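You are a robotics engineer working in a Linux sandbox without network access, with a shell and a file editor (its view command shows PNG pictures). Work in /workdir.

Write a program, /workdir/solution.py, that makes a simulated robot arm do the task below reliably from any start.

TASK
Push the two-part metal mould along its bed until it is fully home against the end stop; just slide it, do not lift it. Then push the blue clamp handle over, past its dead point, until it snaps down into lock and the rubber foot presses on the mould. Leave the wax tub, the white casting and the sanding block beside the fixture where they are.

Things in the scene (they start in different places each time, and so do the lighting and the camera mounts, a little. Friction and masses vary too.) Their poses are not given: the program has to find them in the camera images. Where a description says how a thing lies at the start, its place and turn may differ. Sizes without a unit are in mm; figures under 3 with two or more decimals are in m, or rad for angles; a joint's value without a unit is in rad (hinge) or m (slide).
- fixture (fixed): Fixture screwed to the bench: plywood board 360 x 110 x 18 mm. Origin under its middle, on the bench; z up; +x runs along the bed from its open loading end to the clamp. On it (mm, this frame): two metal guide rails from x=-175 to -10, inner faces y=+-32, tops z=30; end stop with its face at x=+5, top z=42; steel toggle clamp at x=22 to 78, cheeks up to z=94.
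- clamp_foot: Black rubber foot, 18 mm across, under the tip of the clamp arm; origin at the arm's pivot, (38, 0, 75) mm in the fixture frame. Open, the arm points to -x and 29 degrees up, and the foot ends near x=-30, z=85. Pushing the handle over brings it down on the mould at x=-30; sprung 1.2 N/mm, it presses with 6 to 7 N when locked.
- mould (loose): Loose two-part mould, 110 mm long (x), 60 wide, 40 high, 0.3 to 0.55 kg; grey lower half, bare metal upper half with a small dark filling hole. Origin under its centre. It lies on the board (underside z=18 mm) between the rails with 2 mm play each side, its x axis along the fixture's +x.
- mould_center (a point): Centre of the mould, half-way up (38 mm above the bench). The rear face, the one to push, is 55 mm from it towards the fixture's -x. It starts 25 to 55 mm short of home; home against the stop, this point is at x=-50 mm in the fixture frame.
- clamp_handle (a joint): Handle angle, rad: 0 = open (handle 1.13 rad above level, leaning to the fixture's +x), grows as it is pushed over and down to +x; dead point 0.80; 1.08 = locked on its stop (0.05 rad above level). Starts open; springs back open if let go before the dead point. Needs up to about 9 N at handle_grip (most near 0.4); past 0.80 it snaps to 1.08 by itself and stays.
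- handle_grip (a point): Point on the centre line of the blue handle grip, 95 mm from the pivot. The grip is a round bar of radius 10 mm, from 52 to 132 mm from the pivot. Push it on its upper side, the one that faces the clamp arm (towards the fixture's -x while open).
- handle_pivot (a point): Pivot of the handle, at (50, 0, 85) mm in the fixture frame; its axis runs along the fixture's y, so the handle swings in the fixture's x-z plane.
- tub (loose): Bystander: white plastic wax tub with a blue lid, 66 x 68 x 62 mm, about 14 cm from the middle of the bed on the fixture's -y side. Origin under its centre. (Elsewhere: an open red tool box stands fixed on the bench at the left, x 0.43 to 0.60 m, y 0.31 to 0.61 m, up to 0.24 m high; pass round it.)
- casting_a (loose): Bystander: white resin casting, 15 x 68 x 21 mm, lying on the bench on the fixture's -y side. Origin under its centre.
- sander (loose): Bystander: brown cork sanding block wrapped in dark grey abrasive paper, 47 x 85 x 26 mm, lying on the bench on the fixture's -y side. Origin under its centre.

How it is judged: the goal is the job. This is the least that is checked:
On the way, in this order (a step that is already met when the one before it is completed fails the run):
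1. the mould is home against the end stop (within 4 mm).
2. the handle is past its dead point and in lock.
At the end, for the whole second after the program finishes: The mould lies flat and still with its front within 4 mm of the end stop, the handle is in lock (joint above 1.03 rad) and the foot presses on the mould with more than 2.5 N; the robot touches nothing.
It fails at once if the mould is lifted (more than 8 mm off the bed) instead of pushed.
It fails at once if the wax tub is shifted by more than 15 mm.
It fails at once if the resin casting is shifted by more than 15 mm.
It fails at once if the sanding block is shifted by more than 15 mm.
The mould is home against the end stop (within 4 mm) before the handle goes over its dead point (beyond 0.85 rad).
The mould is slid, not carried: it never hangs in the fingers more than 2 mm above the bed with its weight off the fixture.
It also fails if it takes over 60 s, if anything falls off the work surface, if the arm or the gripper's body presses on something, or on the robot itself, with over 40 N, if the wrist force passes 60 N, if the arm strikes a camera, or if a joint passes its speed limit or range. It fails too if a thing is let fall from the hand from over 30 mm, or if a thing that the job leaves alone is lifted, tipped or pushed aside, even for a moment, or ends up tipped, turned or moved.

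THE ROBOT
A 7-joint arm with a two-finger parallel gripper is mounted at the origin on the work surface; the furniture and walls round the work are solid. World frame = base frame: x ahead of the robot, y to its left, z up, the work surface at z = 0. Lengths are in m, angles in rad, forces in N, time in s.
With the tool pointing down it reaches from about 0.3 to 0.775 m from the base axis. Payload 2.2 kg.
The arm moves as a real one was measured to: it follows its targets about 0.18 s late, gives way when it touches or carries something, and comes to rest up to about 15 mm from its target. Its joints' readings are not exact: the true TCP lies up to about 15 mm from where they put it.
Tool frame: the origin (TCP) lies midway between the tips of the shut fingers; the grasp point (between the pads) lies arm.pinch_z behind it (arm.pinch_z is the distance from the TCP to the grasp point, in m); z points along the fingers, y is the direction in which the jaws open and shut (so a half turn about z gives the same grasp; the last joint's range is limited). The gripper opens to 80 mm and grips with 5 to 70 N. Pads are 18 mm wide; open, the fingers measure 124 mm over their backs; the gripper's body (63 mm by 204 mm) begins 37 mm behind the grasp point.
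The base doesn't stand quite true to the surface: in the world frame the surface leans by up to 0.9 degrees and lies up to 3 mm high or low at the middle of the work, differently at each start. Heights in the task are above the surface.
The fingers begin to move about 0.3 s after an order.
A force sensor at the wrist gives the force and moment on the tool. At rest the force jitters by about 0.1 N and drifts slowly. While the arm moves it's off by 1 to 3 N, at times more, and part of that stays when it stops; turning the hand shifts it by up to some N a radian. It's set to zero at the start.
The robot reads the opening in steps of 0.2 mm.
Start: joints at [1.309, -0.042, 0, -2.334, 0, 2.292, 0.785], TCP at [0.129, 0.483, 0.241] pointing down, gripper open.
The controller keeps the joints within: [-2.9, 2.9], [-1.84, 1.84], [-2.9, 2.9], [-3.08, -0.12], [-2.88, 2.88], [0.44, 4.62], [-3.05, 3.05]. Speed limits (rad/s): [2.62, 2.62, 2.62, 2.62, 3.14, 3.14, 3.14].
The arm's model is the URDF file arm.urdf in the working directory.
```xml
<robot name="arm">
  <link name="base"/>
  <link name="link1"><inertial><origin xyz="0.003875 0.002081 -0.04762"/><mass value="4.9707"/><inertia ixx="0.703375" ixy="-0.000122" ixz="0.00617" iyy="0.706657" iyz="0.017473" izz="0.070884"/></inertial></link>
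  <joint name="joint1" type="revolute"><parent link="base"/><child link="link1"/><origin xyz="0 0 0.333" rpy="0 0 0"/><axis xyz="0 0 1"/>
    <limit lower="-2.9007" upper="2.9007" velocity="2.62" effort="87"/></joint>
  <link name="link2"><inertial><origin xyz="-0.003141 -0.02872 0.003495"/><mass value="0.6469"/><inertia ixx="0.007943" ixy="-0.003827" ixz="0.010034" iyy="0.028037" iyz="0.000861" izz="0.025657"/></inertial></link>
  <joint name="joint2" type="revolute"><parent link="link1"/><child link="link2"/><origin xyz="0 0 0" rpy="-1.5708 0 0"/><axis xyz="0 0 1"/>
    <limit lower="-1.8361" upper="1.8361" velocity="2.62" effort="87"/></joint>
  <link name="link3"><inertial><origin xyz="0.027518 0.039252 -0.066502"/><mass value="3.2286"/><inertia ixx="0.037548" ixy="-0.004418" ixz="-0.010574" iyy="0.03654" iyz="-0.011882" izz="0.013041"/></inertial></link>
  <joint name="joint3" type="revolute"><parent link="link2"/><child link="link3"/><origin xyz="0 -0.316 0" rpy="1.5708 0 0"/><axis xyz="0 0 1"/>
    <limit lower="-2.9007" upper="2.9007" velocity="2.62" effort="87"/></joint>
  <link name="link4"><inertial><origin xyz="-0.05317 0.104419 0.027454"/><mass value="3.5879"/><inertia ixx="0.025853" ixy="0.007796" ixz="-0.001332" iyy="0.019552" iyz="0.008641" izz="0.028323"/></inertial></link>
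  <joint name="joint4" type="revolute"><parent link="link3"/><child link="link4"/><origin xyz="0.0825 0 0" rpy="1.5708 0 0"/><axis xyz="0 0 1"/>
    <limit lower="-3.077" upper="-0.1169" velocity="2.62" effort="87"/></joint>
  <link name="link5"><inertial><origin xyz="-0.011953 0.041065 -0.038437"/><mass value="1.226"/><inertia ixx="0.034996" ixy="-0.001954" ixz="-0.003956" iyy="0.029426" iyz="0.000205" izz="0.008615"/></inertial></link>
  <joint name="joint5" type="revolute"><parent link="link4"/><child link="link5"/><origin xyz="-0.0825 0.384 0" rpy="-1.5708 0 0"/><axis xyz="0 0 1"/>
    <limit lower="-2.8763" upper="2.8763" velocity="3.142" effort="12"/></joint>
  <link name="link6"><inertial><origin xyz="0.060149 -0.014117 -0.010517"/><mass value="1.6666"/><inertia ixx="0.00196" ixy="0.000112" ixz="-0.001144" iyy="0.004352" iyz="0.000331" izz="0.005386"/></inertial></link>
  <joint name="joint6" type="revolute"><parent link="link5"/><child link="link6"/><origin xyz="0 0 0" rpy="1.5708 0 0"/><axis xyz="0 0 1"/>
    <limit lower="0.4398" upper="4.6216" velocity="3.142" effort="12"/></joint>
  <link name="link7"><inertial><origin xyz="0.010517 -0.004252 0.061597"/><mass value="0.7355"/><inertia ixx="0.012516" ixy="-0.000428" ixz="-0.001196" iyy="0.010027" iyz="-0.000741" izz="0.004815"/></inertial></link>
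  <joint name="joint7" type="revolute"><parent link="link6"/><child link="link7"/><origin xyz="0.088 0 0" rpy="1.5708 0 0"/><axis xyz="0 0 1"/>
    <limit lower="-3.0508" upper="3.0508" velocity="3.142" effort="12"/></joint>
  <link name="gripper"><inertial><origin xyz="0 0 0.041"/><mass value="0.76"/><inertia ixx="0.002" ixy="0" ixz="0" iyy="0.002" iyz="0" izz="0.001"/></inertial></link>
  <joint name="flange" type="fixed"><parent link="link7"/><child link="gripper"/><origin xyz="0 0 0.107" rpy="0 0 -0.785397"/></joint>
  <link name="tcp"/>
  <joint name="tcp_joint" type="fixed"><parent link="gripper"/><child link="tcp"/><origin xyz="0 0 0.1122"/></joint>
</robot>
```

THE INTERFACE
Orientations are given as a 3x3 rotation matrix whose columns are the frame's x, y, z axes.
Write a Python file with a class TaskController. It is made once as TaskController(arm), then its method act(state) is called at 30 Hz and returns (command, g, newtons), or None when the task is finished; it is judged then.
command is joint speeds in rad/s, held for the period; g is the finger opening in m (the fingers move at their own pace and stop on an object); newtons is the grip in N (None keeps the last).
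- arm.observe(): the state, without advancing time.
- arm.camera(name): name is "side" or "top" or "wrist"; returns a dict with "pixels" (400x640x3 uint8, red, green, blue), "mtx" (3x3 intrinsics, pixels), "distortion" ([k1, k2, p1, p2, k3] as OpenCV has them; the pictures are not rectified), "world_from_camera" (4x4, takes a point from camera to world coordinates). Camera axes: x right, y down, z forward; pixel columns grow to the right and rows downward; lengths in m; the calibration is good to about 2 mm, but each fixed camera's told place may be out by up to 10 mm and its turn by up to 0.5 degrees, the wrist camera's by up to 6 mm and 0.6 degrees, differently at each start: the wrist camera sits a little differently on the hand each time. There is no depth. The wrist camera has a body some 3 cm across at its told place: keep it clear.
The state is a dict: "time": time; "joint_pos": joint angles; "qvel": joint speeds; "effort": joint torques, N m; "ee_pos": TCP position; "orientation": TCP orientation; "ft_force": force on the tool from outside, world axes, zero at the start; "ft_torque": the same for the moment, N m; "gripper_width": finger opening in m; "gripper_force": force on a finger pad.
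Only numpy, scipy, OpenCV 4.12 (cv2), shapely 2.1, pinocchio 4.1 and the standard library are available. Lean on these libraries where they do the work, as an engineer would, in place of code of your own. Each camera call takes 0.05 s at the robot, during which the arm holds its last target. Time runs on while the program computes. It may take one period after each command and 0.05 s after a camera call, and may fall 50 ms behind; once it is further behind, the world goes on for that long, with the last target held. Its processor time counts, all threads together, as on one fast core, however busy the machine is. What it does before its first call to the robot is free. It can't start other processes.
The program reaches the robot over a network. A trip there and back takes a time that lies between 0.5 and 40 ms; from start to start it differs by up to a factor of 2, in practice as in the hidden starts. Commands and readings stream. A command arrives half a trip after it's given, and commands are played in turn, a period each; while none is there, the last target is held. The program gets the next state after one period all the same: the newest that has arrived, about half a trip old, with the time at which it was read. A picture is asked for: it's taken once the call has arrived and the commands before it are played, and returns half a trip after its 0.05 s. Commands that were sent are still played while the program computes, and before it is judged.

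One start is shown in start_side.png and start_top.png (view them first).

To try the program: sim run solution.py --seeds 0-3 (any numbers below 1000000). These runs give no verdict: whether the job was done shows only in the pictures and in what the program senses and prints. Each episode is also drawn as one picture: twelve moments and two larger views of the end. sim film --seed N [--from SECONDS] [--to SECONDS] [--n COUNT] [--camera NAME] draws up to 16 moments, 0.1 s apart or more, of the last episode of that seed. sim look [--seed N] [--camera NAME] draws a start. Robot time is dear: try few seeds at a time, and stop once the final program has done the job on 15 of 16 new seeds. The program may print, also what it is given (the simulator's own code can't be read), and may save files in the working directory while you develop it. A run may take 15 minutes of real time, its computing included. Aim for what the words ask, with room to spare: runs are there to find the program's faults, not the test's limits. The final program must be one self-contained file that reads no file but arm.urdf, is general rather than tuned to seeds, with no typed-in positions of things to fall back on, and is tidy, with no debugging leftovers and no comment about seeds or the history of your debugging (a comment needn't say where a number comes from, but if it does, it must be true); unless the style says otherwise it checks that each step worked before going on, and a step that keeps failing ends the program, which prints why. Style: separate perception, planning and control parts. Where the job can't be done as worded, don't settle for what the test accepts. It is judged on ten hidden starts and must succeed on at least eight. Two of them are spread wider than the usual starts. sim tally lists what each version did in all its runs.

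View /workdir/start_side.png

View /workdir/start_top.png

```bash
cd /workdir; ls -la; sim --help; sim run --help; sim look --help; sim film --help; nproc; python -V
```

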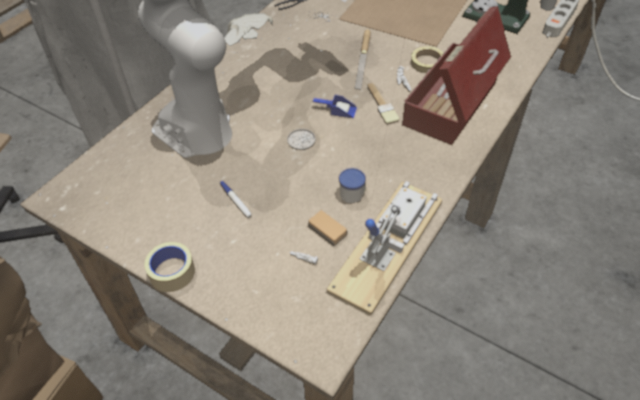

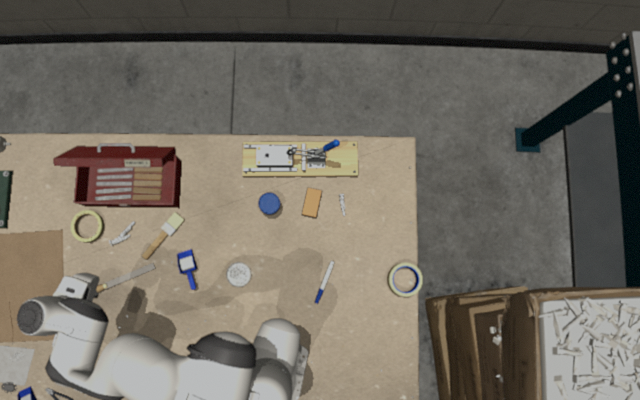

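```text
total 660
drwxr-xr-x  3 agent agent   4096 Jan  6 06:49 .
drwxr-xr-x 23 root  root    4096 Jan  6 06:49 ..
-rw-r--r--  1 agent agent   3568 Jan  1  1970 arm.urdf
drwxr-xr-x  2 agent agent   4096 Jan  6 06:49 pics
-rw-r--r--  1 agent agent 306124 Jan  1  1970 start_side.png
-rw-r--r--  1 agent agent 351712 Jan  1  1970 start_top.png
usage: sim [-h] {run,look,film,tally} ...

positional arguments:
  {run,look,film,tally}

options:
  -h, --help            show this help message and exit
usage: sim run [-h] [--seeds SEEDS] [--film] program

positional arguments:
  program

options:
  -h, --help     show this help message and exit
  --seeds SEEDS
  --film
usage: sim look [-h] [--seed SEED] [--camera CAMERA]

options:
  -h, --help       show this help message and exit
  --seed SEED
  --camera CAMERA
usage: sim film [-h] [--seed SEED] [--from START] [--to STOP] [--n N]
                [--camera CAMERA]

options:
  -h, --help       show this help message and exit
  --seed SEED
  --from START
  --to STOP
  --n N
  --camera CAMERA
4
Python 3.13.15
```

```bash
cd /workdir; mkdir -p dev data; cat > dev/probe0.py <<'E'
import numpy as np, pickle, time, os
class TaskController:
    def __init__(s, arm):
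        s.arm=arm
    def act(s, st):
        d={n:s.arm.camera(n) for n in ("side","top","wrist")}
        d['st']=st
        k=len(os.listdir('data'))
        pickle.dump(d,open(f'data/p0_{time.time_ns()}.pkl','wb'))
        np.set_printoptions(precision=4,suppress=True)
        print(st, s.arm.pinch_z, [a for a in dir(s.arm) if a[0]!='_'])
        for n in ("side","top","wrist"): print(n,{k:v for k,v in d[n].items() if k!='pixels'})
        return None
E
sim run dev/probe0.py --seeds 0-0; ls data pics
```

```text
seed 0: ran (1.52 s)
  peaks (forces smoothed over 0.04 s; joint_speed as a share of its limit): {'wrist_N': 0.06, 'joint_speed': 0.0}
  printed:
    {'time': 0.0, 'joint_pos': array([ 1.3089, -0.0405,  0.0001, -2.335 , -0.    ,  2.2924,  0.7854]), 'qvel': array([-0.0023, -0.0013, -0.0017, -0.0003,  0.0013,  0.0033,  0.0004]), 'effort': array([ -0.0713, -27.2267,  -0.0988,  20.7803,   0.4609,   2.3018,
             0.0204]), 'ee_pos': array([0.1293, 0.4825, 0.2403]), 'orientation': array([[ 0.2588,  0.9659, -0.0005],
           [ 0.9659, -0.2588, -0.002 ],
           [-0.0021,  0.    , -1.    ]]), 'ft_force': array([0., 0., 0.]), 'ft_torque': array([-0.0015, -0.001 , -0.0022]), 'gripper_force': 0.0, 'gripper_width': 0.080541} 0.0088 ['PlanningError', 'camera', 'observe', 'pinch_z']
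    side {'mtx': array([[599.6149,   0.    , 318.7555],
           [  0.    , 599.6149, 192.0342],
           [  0.    ,   0.    ,   1.    ]]), 'distortion': array([0.0563, 0.    , 0.    , 0.    , 0.    ]), 'world_from_camera': array([[ 0.8316,  0.405 , -0.3801,  0.9067],
           [ 0.5553, -0.6203,  0.5539, -0.8309],
           [-0.0114, -0.6717, -0.7407,  1.0938],
           [ 0.    ,  0.    ,  0.    ,  1.    ]])}
    top {'mtx': array([[511.8448,   0.    , 313.5294],
           [  0.    , 511.8448, 201.4207],
           [  0.    ,   0.    ,   1.    ]]), 'distortion': array([-0.107,  0.   ,  0.   ,  0.   ,  0.   ]), 'world_from_camera': array([[-0.0002, -0.9885,  0.151 ,  0.2182],
           [-1.    ,  0.0012,  0.0065, -0.0917],
           [-0.0066, -0.151 , -0.9885,  1.5588],
           [ 0.    ,  0.    ,  0.    ,  1.    ]])}
    wrist {'mtx': array([[293.4505,   0.    , 324.5497],
           [  0.    , 293.4505, 205.3138],
           [  0.    ,   0.    ,   1.    ]]), 'distortion': array([-0.0113,  0.    ,  0.    ,  0.    ,  0.    ]), 'world_from_camera': array([[ 0.9657, -0.2395, -0.0999,  0.1517],
           [-0.2595, -0.8904, -0.3739,  0.5651],
           [ 0.0006,  0.387 , -0.9221,  0.3318],
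           [ 0.    ,  0.    ,  0.    ,  1.    ]])}
1 run
data:
p0_1799218196128897134.pkl

pics:
```

```bash
cd /workdir; sim run dev/probe0.py --seeds 1-7 | grep -c ran; cat > dev/v0.py <<'E'
import pickle,glob,cv2,numpy as np
def proj(c,P):
    T=np.linalg.inv(c['world_from_camera']);r,_=cv2.Rodrigues(T[:3,:3])
    return cv2.projectPoints(np.array(P,float).reshape(-1,3),r,T[:3,3],c['mtx'],c['distortion'])[0].reshape(-1,2)
out=[]
for f in sorted(glob.glob('data/p0*')):
    d=pickle.load(open(f,'rb'));c=d['top']
    # ortho view at z=0.018, 1mm/px
    X,Y=np.meshgrid(np.arange(0.75,0.35,-0.001),np.arange(0.35,-0.40,-0.001),indexing='ij')
    uv=proj(c,np.stack([X,Y,X*0+.018],-1)).reshape(*X.shape,2).astype('f4')
    out.append(cv2.remap(c['pixels'],uv[...,0],uv[...,1],cv2.INTER_CUBIC)[...,::-1])
cv2.imwrite('pics/a.png',np.vstack([np.hstack(out[i:i+2]) for i in range(0,8,2)]))
cv2.imwrite('pics/w.png',d['wrist']['pixels'][...,::-1])
E
python dev/v0.py
```

View /workdir/pics/a.png

View /workdir/pics/w.png

```text
7
```

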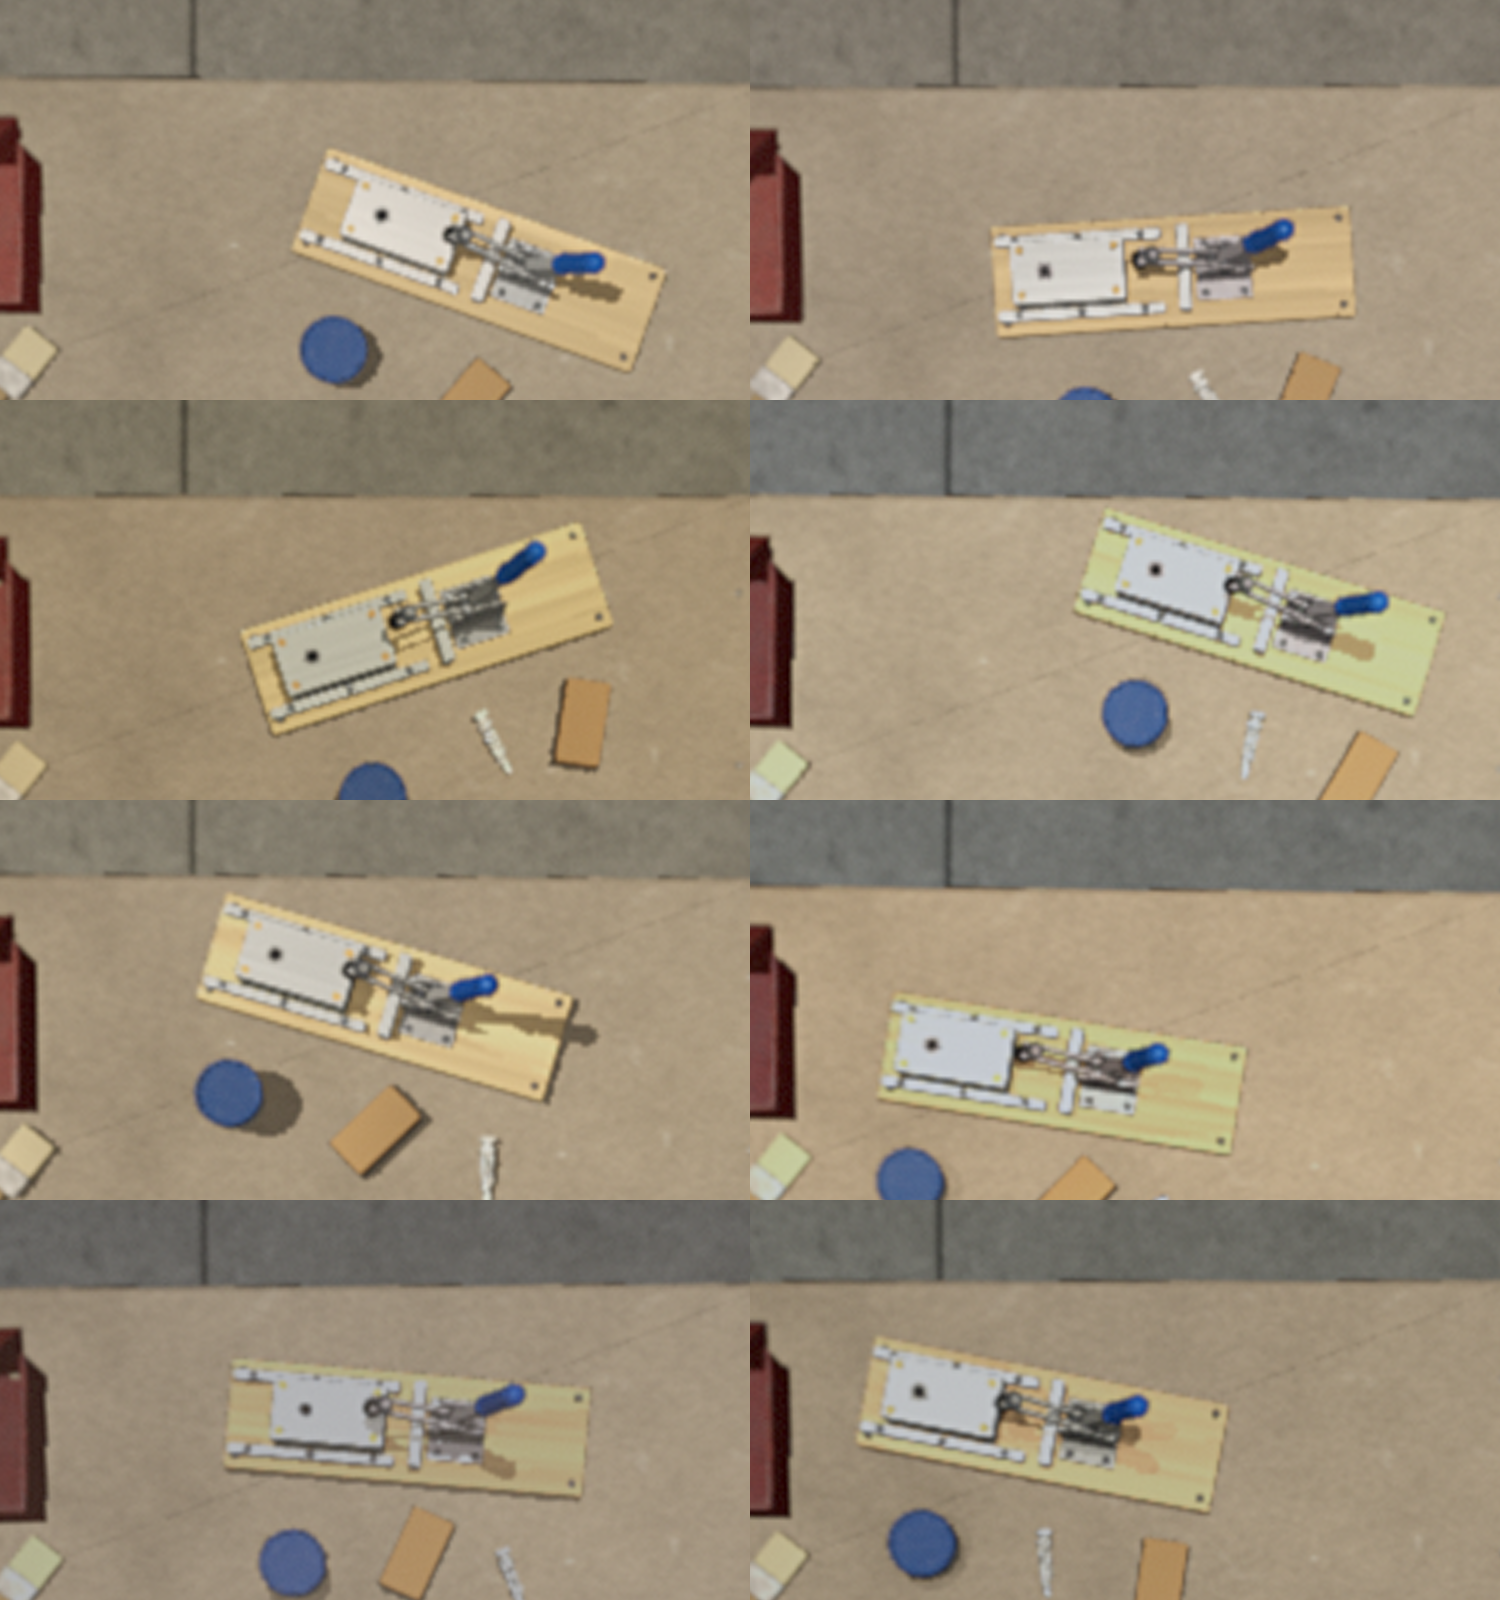

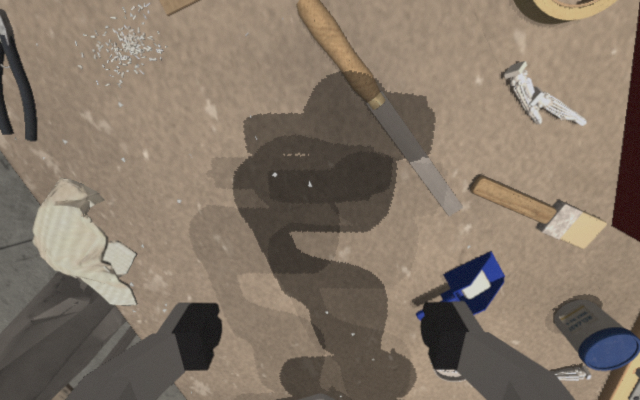

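```bash
cd /workdir; cat > dev/base.py <<'E'
import numpy as np, cv2, pinocchio as pin
from scipy.spatial.transform import Rotation
cv2.setNumThreads(1)
DT=1/30
def project(c,P):
    T=np.linalg.inv(c['world_from_camera'])
    p=np.asarray(P,float)@T[:3,:3].T+T[:3,3]
    xy=p[...,:2]/p[...,2:]
    xy=xy*(1+c['distortion'][0]*(xy**2).sum(-1,keepdims=True))
    K=c['mtx']; return xy*[K[0,0],K[1,1]]+K[:2,2]
def pose(x,y,yaw,z=0):
    T=np.eye(4);T[:3,:3]=Rotation.from_euler('z',yaw).as_matrix();T[:3,3]=x,y,z;return T
def coarse(c):
    s=0.004
    xs=np.arange(0.1,1.0,s);ys=np.arange(-0.7,0.7,s)
    X,Y=np.meshgrid(xs,ys)
    uv=project(c,np.stack([X,Y,X*0+.025],-1)).astype('f4')
    im=cv2.remap(c['pixels'],uv[...,0],uv[...,1],cv2.INTER_LINEAR,borderMode=cv2.BORDER_REPLICATE).astype('f4')
    f=np.clip(((im[...,0]+im[...,1])/2-im[...,2])/(im.mean(-1)+20),0,.45)
    n=52
    u,v=np.meshgrid(np.arange(-n,n+1)*s*1000,np.arange(-n,n+1)*s*1000)
    def box(x0,x1,y0,y1): return (u>=x0)&(u<=x1)&(v>=y0)&(v<=y1)
    t=np.zeros_like(u);t[box(-180,180,-55,55)]=1
    for b in [(-175,-10,30,42),(-175,-10,-42,-30),(-145,-40,-32,32),(5,17,-42,42),(22,78,-30,30)]: t[box(*b)]=-1
    m=box(-196,196,-72,72)
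    t=np.where(m,t-t[m].mean(),0).astype('f4')
    res=[]
    for a in np.arange(0,360,4):
        M=cv2.getRotationMatrix2D((n,n),-float(a),1)
        r=cv2.matchTemplate(f,cv2.warpAffine(t,M,t.shape),cv2.TM_CCORR)
        _,mx,_,l=cv2.minMaxLoc(r);res.append((mx/np.abs(t).sum(),xs[l[0]+n],ys[l[1]+n],np.radians(a)))
    return sorted(res)[::-1]
class Kin:
    def __init__(s):
        s.m=pin.buildModelFromUrdf('arm.urdf');s.d=s.m.createData();s.f=s.m.getFrameId('tcp')
    def fk(s,q):
        pin.framesForwardKinematics(s.m,s.d,q);return s.d.oMf[s.f].homogeneous.copy()
    def ik(s,T,q):
        q=q.copy()
        for i in range(20):
            C=s.fk(q);e=np.r_[T[:3,3]-C[:3,3],pin.log3(T[:3,:3]@C[:3,:3].T)]
            if np.abs(e).max()<1e-5:break
            J=pin.computeFrameJacobian(s.m,s.d,q,s.f,pin.LOCAL_WORLD_ALIGNED)
            W=np.diag([1,1,.1,1,1,1,1])
            q+=W@J.T@np.linalg.solve(J@W@J.T+1e-5*np.eye(6),e)
        return q
def tool(F,x,z,tilt=0,y=0):
    T=np.eye(4);s,c=np.sin(tilt),np.cos(tilt)
    T[:3,:3]=np.array([[-c,0,-s],[0,1,0],[s,0,-c]]).T;T[:3,3]=x,y,z
    return F@T
E
cat > dev/t0.py <<'E'
import sys;sys.path.insert(0,'dev')
from base import *
import pickle,glob,time
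for f in sorted(glob.glob('data/p0*')):
    d=pickle.load(open(f,'rb'));t=time.time();r=coarse(d['top'])
    o=[x for x in r if np.hypot(x[1]-r[0][1],x[2]-r[0][2])>.05 or np.cos(x[3]-r[0][3])<.8][0]
    print(np.round(r[0],3),np.round(o,3),time.time()-t)
E
python dev/t0.py
cat > dev/p1body.py <<'E'
import pickle,time
class TaskController:
    def __init__(s,arm):
        s.arm=arm;s.k=Kin();s.g=s.run();s.log=[];s.pics={};s.w=.08
    def act(s,st):
        s.st=st
        try: return next(s.g)
        except StopIteration:
            pickle.dump((s.pics,s.log,s.F),open(f'data/p1_{time.time_ns()}.pkl','wb'));return None
    def step(s,q):
        v=(q-s.q)/DT;s.q=q;s.log.append((s.st,q));return v,s.w,30
    def move(s,T,dur):
        A=s.k.fk(s.q);w=pin.log3(T[:3,:3]@A[:3,:3].T);n=int(dur/DT)
        for i in range(1,n+1):
            u=i/n;u=u**3*(10-15*u+6*u*u);C=np.eye(4);C[:3,:3]=pin.exp3(w*u)@A[:3,:3];C[:3,3]=A[:3,3]*(1-u)+T[:3,3]*u
            yield s.step(s.k.ik(C,s.q))
    def wait(s,t):
        for i in range(int(t/DT)): yield s.step(s.q)
    def snap(s,n):
        s.pics[n]=(s.arm.camera('wrist'),s.st)
        print(n,np.round((s.st['ee_pos']-s.k.fk(s.q)[:3,3])*1000,1),np.round(s.st['joint_pos']-s.q,4),s.st['ft_force'].round(1))
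    def run(s):
        s.q=s.st['joint_pos'].copy()
        c=s.arm.camera('top');s.pics['top']=(c,s.st);r=coarse(c)[0];F=s.F=pose(*r[1:]);s.snap('start')
        T=s.k.fk(s.q);T[2,3]=.34
        yield from s.move(T,1)
        yield from s.move(tool(F,-.06,.34),2.5)
        yield from s.move(tool(F,-.06,.26),1);yield from s.wait(1);s.snap('survey')
        s.w=0.012
        yield from s.move(tool(F,.04,.26,.45),1.5);yield from s.wait(1);s.snap('handle')
        s.w=0
        yield from s.move(tool(F,-.18,.26),1.5)
        yield from s.move(tool(F,-.18,.11),1.5);yield from s.wait(1);s.snap('mould')
        s.pics['side']=(s.arm.camera('side'),s.st)
E
cat dev/base.py dev/p1body.py > dev/probe1.py
```

```text
[ 0.084  0.488 -0.128  4.328] [0.047 0.356 0.316 0.279] 0.07259011268615723
[ 0.089  0.476 -0.072  4.747] [0.047 0.468 0.128 1.606] 0.06577754020690918
[ 0.086  0.52  -0.076  5.027] [0.05  0.34  0.324 0.559] 0.06508922576904297
[ 0.086  0.536 -0.16   4.398] [0.058 0.716 0.44  3.56 ] 0.06584525108337402
[ 0.089  0.552 -0.032  4.398] [0.05  0.472 0.232 1.396] 0.07197451591491699
[0.094 0.476 0.04  4.538] [0.076 0.512 0.232 1.396] 0.07021260261535645
[ 0.082  0.52  -0.056  4.608] [0.051 0.54  0.12  1.466] 0.07085514068603516
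[0.095 0.528 0.06  4.538] [0.084 0.56  0.24  1.396] 0.0707547664642334
```

```bash
cd /workdir; sim run dev/probe1.py --seeds 2-3; cat > dev/v1.py <<'E'
import pickle,glob,cv2,numpy as np
o=[]
for f in sorted(glob.glob('data/p1*')):
    p,l,F=pickle.load(open(f,'rb'))
    o.append(np.vstack([p[n][0]['pixels'][...,::-1] for n in('survey','handle','mould')]))
cv2.imwrite('pics/a.png',np.hstack(o))
cv2.imwrite('pics/w.png',cv2.resize(o[0][:400,160:480],None,fx=4,fy=4,interpolation=cv2.INTER_CUBIC))
E
python dev/v1.py
```

View /workdir/pics/a.png

View /workdir/pics/w.png

```text
seed 2: ran (13.77 s)
  peaks (forces smoothed over 0.04 s; joint_speed as a share of its limit): {'wrist_N': 1.08, 'joint_speed': 0.37}
  printed:
    start [ 0. -0.  0.] [0. 0. 0. 0. 0. 0. 0.] [0. 0. 0.]
    survey [-1.5  2.6 -2.3] [ 0.0074  0.0059  0.0015  0.0047 -0.019  -0.0124  0.0326] [ 0.1 -0.  -0.1]
    handle [ 1.2  5.5 -1.3] [ 0.0027 -0.0018 -0.0005 -0.0034  0.0225  0.0139 -0.0227] [0.  0.2 0.1]
    mould [-1.8 -1.7 -1.8] [ 0.0012  0.003  -0.0009  0.0026 -0.021  -0.0118  0.0305] [ 0.1 -0.2  0. ]
seed 3: ran (13.77 s)
  peaks (forces smoothed over 0.04 s; joint_speed as a share of its limit): {'wrist_N': 1.07, 'joint_speed': 0.42}
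  printed:
    start [ 0. -0.  0.] [0. 0. 0. 0. 0. 0. 0.] [0. 0. 0.]
    survey [-2.3  2.9 -1.1] [ 0.0082  0.0018  0.0029  0.0019 -0.0186 -0.014   0.0342] [-0.1  0.1 -0.1]
    handle [-2.7  4.7 -0.1] [ 0.008  -0.0069 -0.0028 -0.004   0.0252 -0.0065 -0.0255] [-0.2  0.  -0.4]
    mould [-2.6 -2.4 -0.7] [-0.003  -0.0018  0.0004 -0.0012 -0.0235 -0.0129  0.0315] [-0.   0.  -0.2]
seed 2 drawn, picture: /workdir/pics/film_10_2.png
seed 3 drawn, picture: /workdir/pics/film_10_3.png
2 run
```

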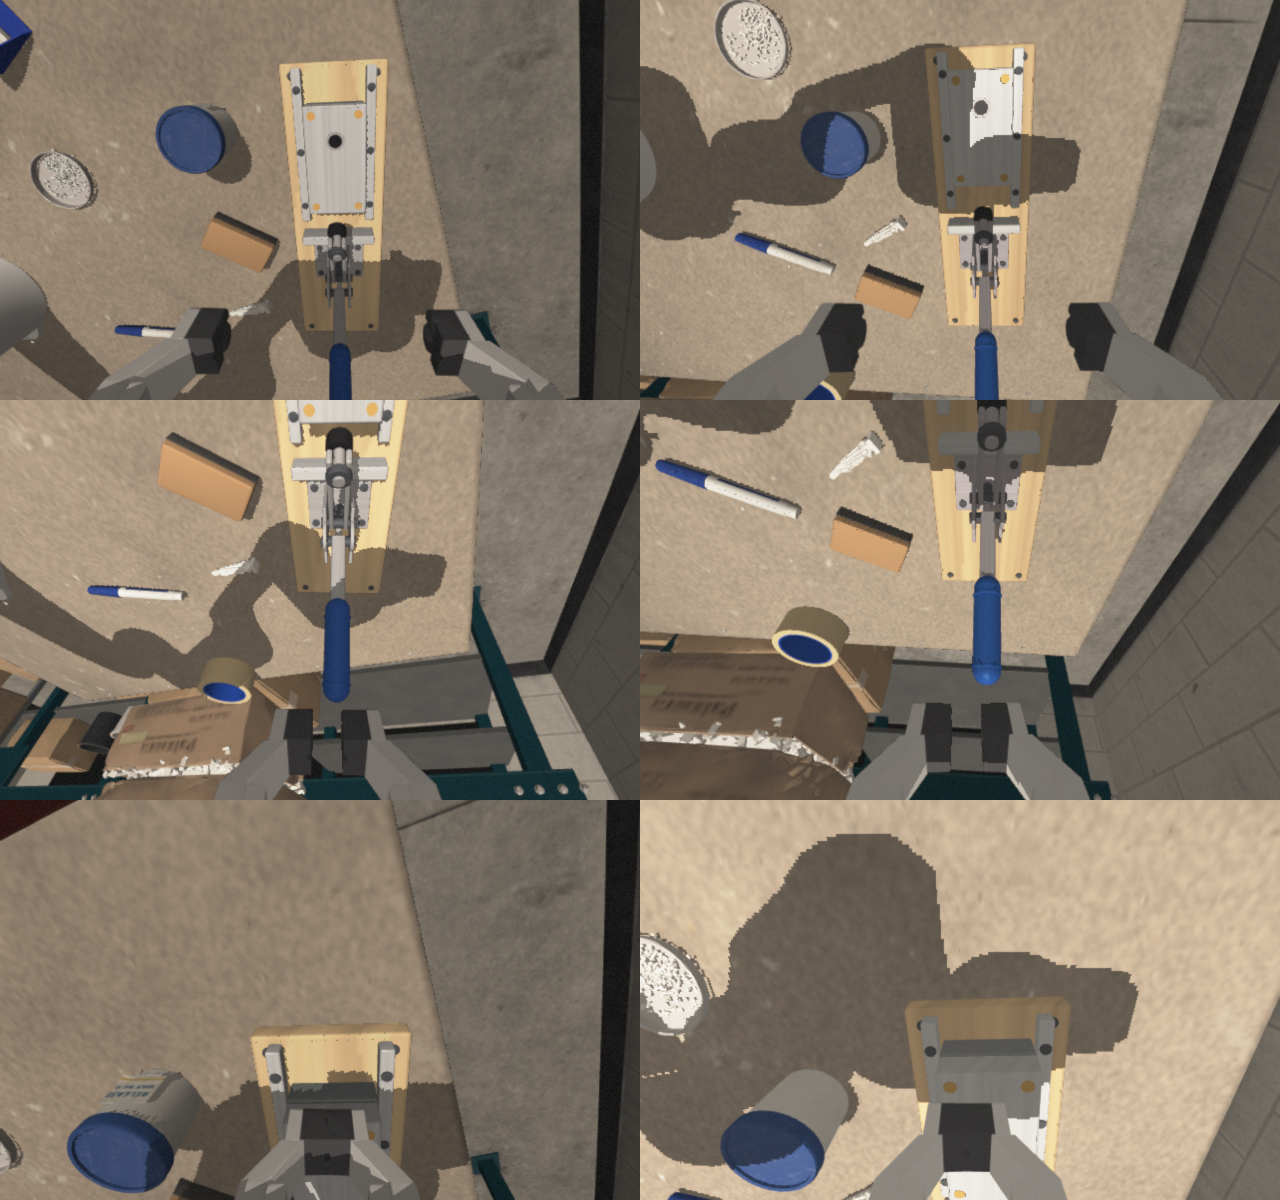

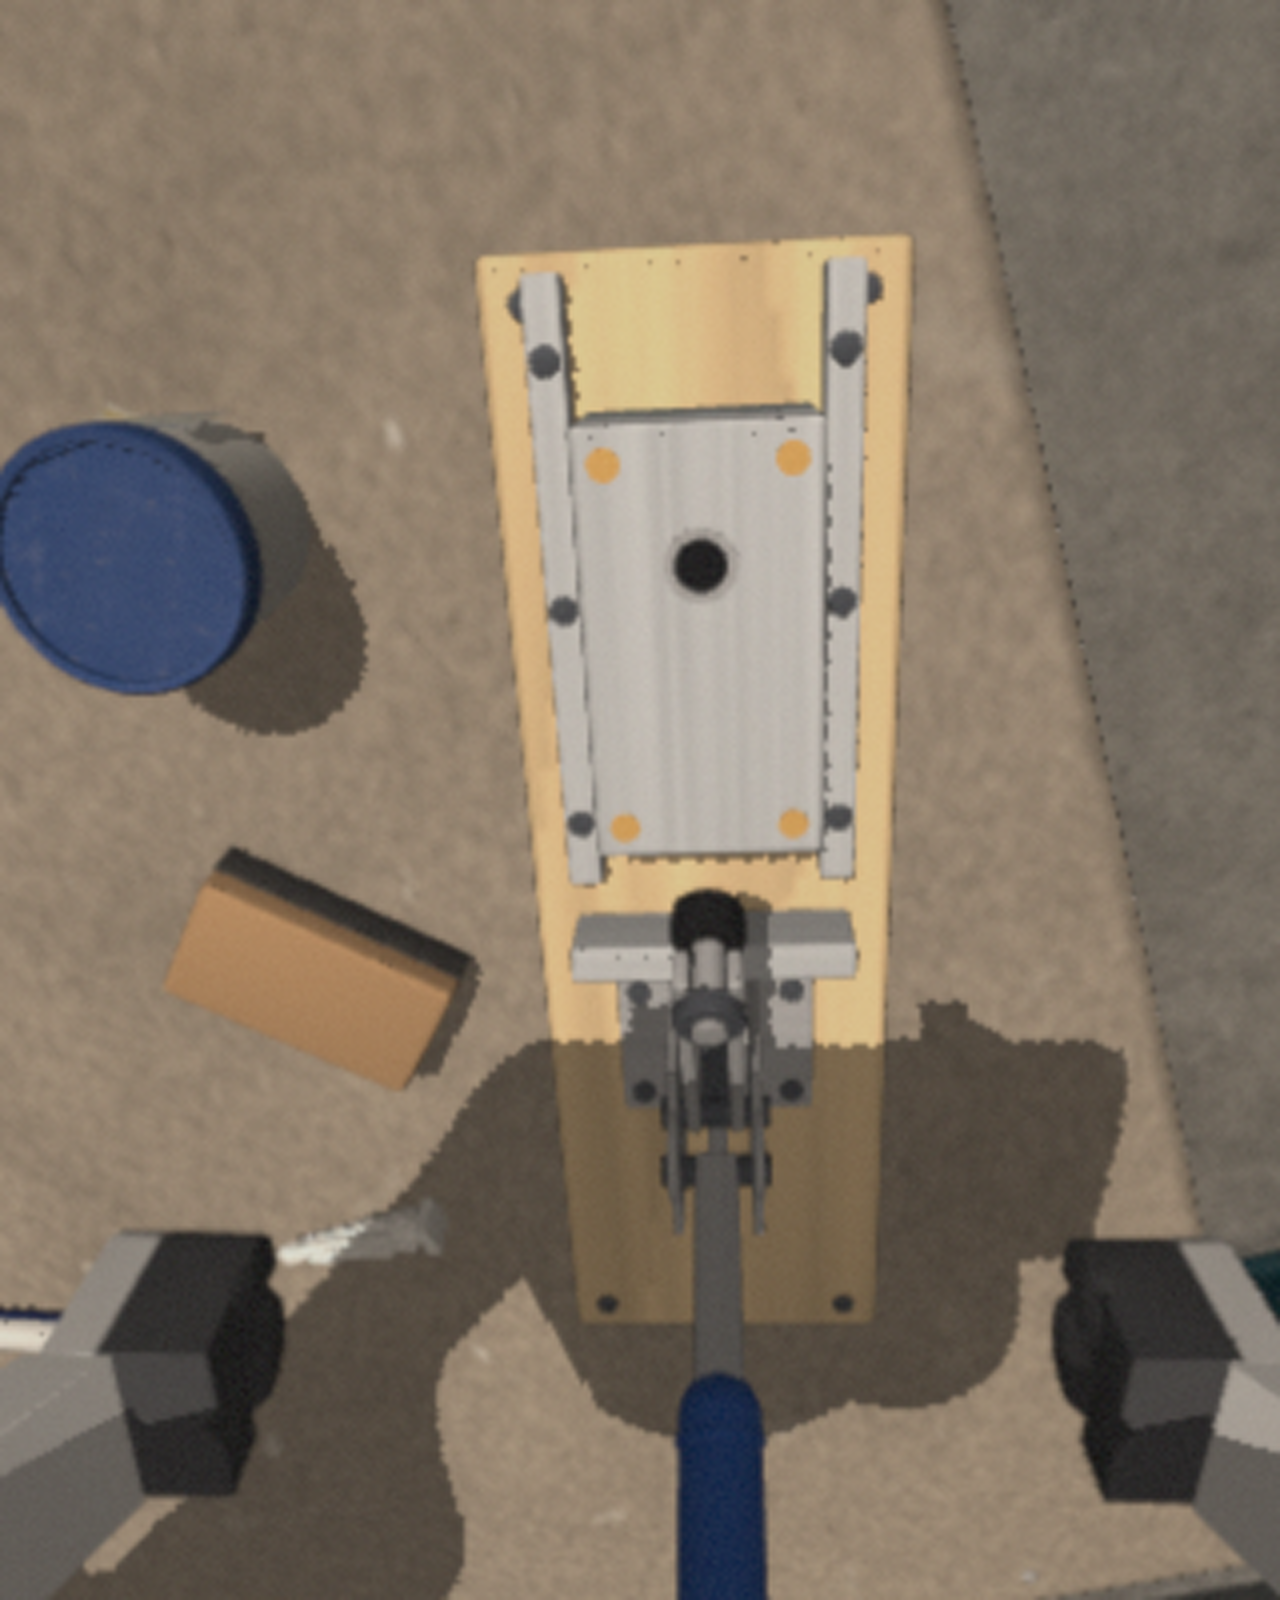

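```bash
cd /workdir; cat > dev/t1.py <<'E'
import sys;sys.path.insert(0,'dev')
from base import *
import pickle,glob,time
np.set_printoptions(precision=4,suppress=True,linewidth=150)
k=Kin()
for f in sorted(glob.glob('data/p1*')):
    p,l,F=pickle.load(open(f,'rb'))
    q=np.array([s['joint_pos'] for s,_ in l]);t=np.array([c for _,c in l])
    for j in range(7):
        best=[]
        for d in range(2,10):
            e=t[:-d,j]-q[d:,j];v=np.gradient(t[:-d,j])/DT
            m=np.abs(v)>.02
            if m.sum()<5: continue
            A=np.c_[np.sign(v),v*0+1][m];x=np.linalg.lstsq(A,e[m])[0];best.append((np.std(e[m]-A@x),d,*x))
        if best: print(j,np.array(min(best)))
    for n in p:
        if n in('top','side'):continue
        c,s=p[n];print(n,(np.linalg.inv(k.fk(s['joint_pos']))@c['world_from_camera'])[:3].ravel())
    print(np.array([s['time'] for s,_ in l])[:12])
    print(p['mould'][1]['joint_pos']);k.fk(p['mould'][1]['joint_pos']);print(k.d.oMi[5])
o=[]
for f in sorted(glob.glob('data/p0*')):
    d=pickle.load(open(f,'rb'));c=d['wrist'];T=k.fk(d['st']['joint_pos'])
    im=cv2.resize(c['pixels'][280:380,150:500,::-1],None,fx=3,fy=3,interpolation=cv2.INTER_CUBIC)
    for s in(-1,1):
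        P=np.array([[.009,s*.04,0],[.009,s*.049,0],[.009,s*.049,-.018],[.009,s*.04,-.018]])@T[:3,:3].T+T[:3,3]
        cv2.polylines(im,[((project(c,P)-[150,280]+.5)*3).astype(int)],True,(0,0,255))
    o.append(im)
    print((np.linalg.inv(T)@c['world_from_camera'])[:3,3],c['mtx'][0],c['mtx'][1,2],c['distortion'])
cv2.imwrite('pics/a.png',np.vstack([np.hstack(o[i:i+2]) for i in range(0,8,2)]))
cv2.imwrite('pics/w.png',cv2.resize(p['side'][0]['pixels'][:320,250:570,::-1],None,fx=4,fy=4,interpolation=cv2.INTER_CUBIC))
E
python dev/t1.py
```

View /workdir/pics/a.png

View /workdir/pics/w.png

```text
0 [ 0.0022  7.      0.0013 -0.0016]
1 [ 0.0126  9.      0.0088 -0.0055]
2 [ 0.0012  6.      0.0016 -0.0008]
3 [0.014  9.     0.0057 0.0095]
4 [ 0.0102  7.      0.0113 -0.0006]
5 [ 0.0099  8.      0.0057 -0.0081]
6 [ 0.0148  7.      0.0126 -0.0025]
start [-0.0007 -0.9229 -0.3851  0.0854  1.     -0.0009  0.0003  0.0002 -0.0006 -0.3851  0.9229 -0.0917]
survey [-0.0007 -0.9229 -0.3851  0.0854  1.     -0.0009  0.0003  0.0002 -0.0006 -0.3851  0.9229 -0.0917]
handle [-0.0007 -0.9229 -0.3851  0.0853  1.     -0.0009  0.0003  0.0002 -0.0006 -0.3851  0.9229 -0.0917]
mould [-0.0007 -0.9229 -0.3851  0.0854  1.     -0.0009  0.0003  0.0002 -0.0006 -0.3851  0.9229 -0.0917]
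[0.     0.1833 0.2167 0.25   0.2833 0.3167 0.35   0.3833 0.4167 0.45   0.4833 0.5167]
[ 0.3481  0.5112 -0.1278 -1.934   0.0745  2.4273 -0.2778]
  R =
 -0.749562  -0.178507    0.63741
 -0.145426   0.983834   0.104509
 -0.645762 -0.0143598  -0.763404
  p = 0.521333 0.125322 0.328464

0 [ 0.0027  7.      0.002  -0.0019]
1 [ 0.0114  9.      0.0071 -0.0057]
2 [ 0.0012  6.      0.0018 -0.0008]
3 [0.0121 9.     0.0032 0.0061]
4 [ 0.0111  7.      0.011  -0.0014]
5 [ 0.0078  9.     -0.     -0.0048]
6 [ 0.015   7.      0.0152 -0.0036]
start [-0.0007 -0.9229 -0.3851  0.0854  1.     -0.0009  0.0003  0.0002 -0.0006 -0.3851  0.9229 -0.0917]
survey [-0.0007 -0.9229 -0.3851  0.0854  1.     -0.0009  0.0003  0.0002 -0.0006 -0.3851  0.9229 -0.0917]
handle [-0.0007 -0.9229 -0.3851  0.0854  1.     -0.0009  0.0003  0.0002 -0.0006 -0.3851  0.9229 -0.0917]
mould [-0.0007 -0.9229 -0.3851  0.0853  1.     -0.0009  0.0003  0.0002 -0.0006 -0.3851  0.9229 -0.0917]
[0.     0.1833 0.2167 0.25   0.2833 0.3167 0.35   0.3833 0.4167 0.45   0.4833 0.5167]
[ 0.388   0.1865 -0.1573 -2.4634  0.0385  2.6344 -0.6074]
  R =
 -0.861632  -0.198176   0.467244
 -0.179447   0.980107  0.0847861
 -0.474752 -0.0107913  -0.880054
  p = 0.383056 0.090952 0.329582

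[ 0.0854  0.0002 -0.0917] [293.4505   0.     324.5497] 205.31380270189493 [-0.0113  0.      0.      0.      0.    ]
[ 0.0854  0.0002 -0.0917] [293.4505   0.     324.5497] 205.31380270189493 [-0.0113  0.      0.      0.      0.    ]
[ 0.0854  0.0002 -0.0917] [293.4505   0.     324.5497] 205.31380270189493 [-0.0113  0.      0.      0.      0.    ]
[ 0.0854  0.0002 -0.0917] [293.4505   0.     324.5497] 205.31380270189493 [-0.0113  0.      0.      0.      0.    ]
[ 0.0854  0.0002 -0.0917] [293.4505   0.     324.5497] 205.31380270189493 [-0.0113  0.      0.      0.      0.    ]
[ 0.0854  0.0002 -0.0917] [293.4505   0.     324.5497] 205.31380270189493 [-0.0113  0.      0.      0.      0.    ]
[ 0.0854  0.0002 -0.0917] [293.4505   0.     324.5497] 205.31380270189493 [-0.0113  0.      0.      0.      0.    ]
[ 0.0854  0.0002 -0.0917] [293.4505   0.     324.5497] 205.31380270189493 [-0.0113  0.      0.      0.      0.    ]
```

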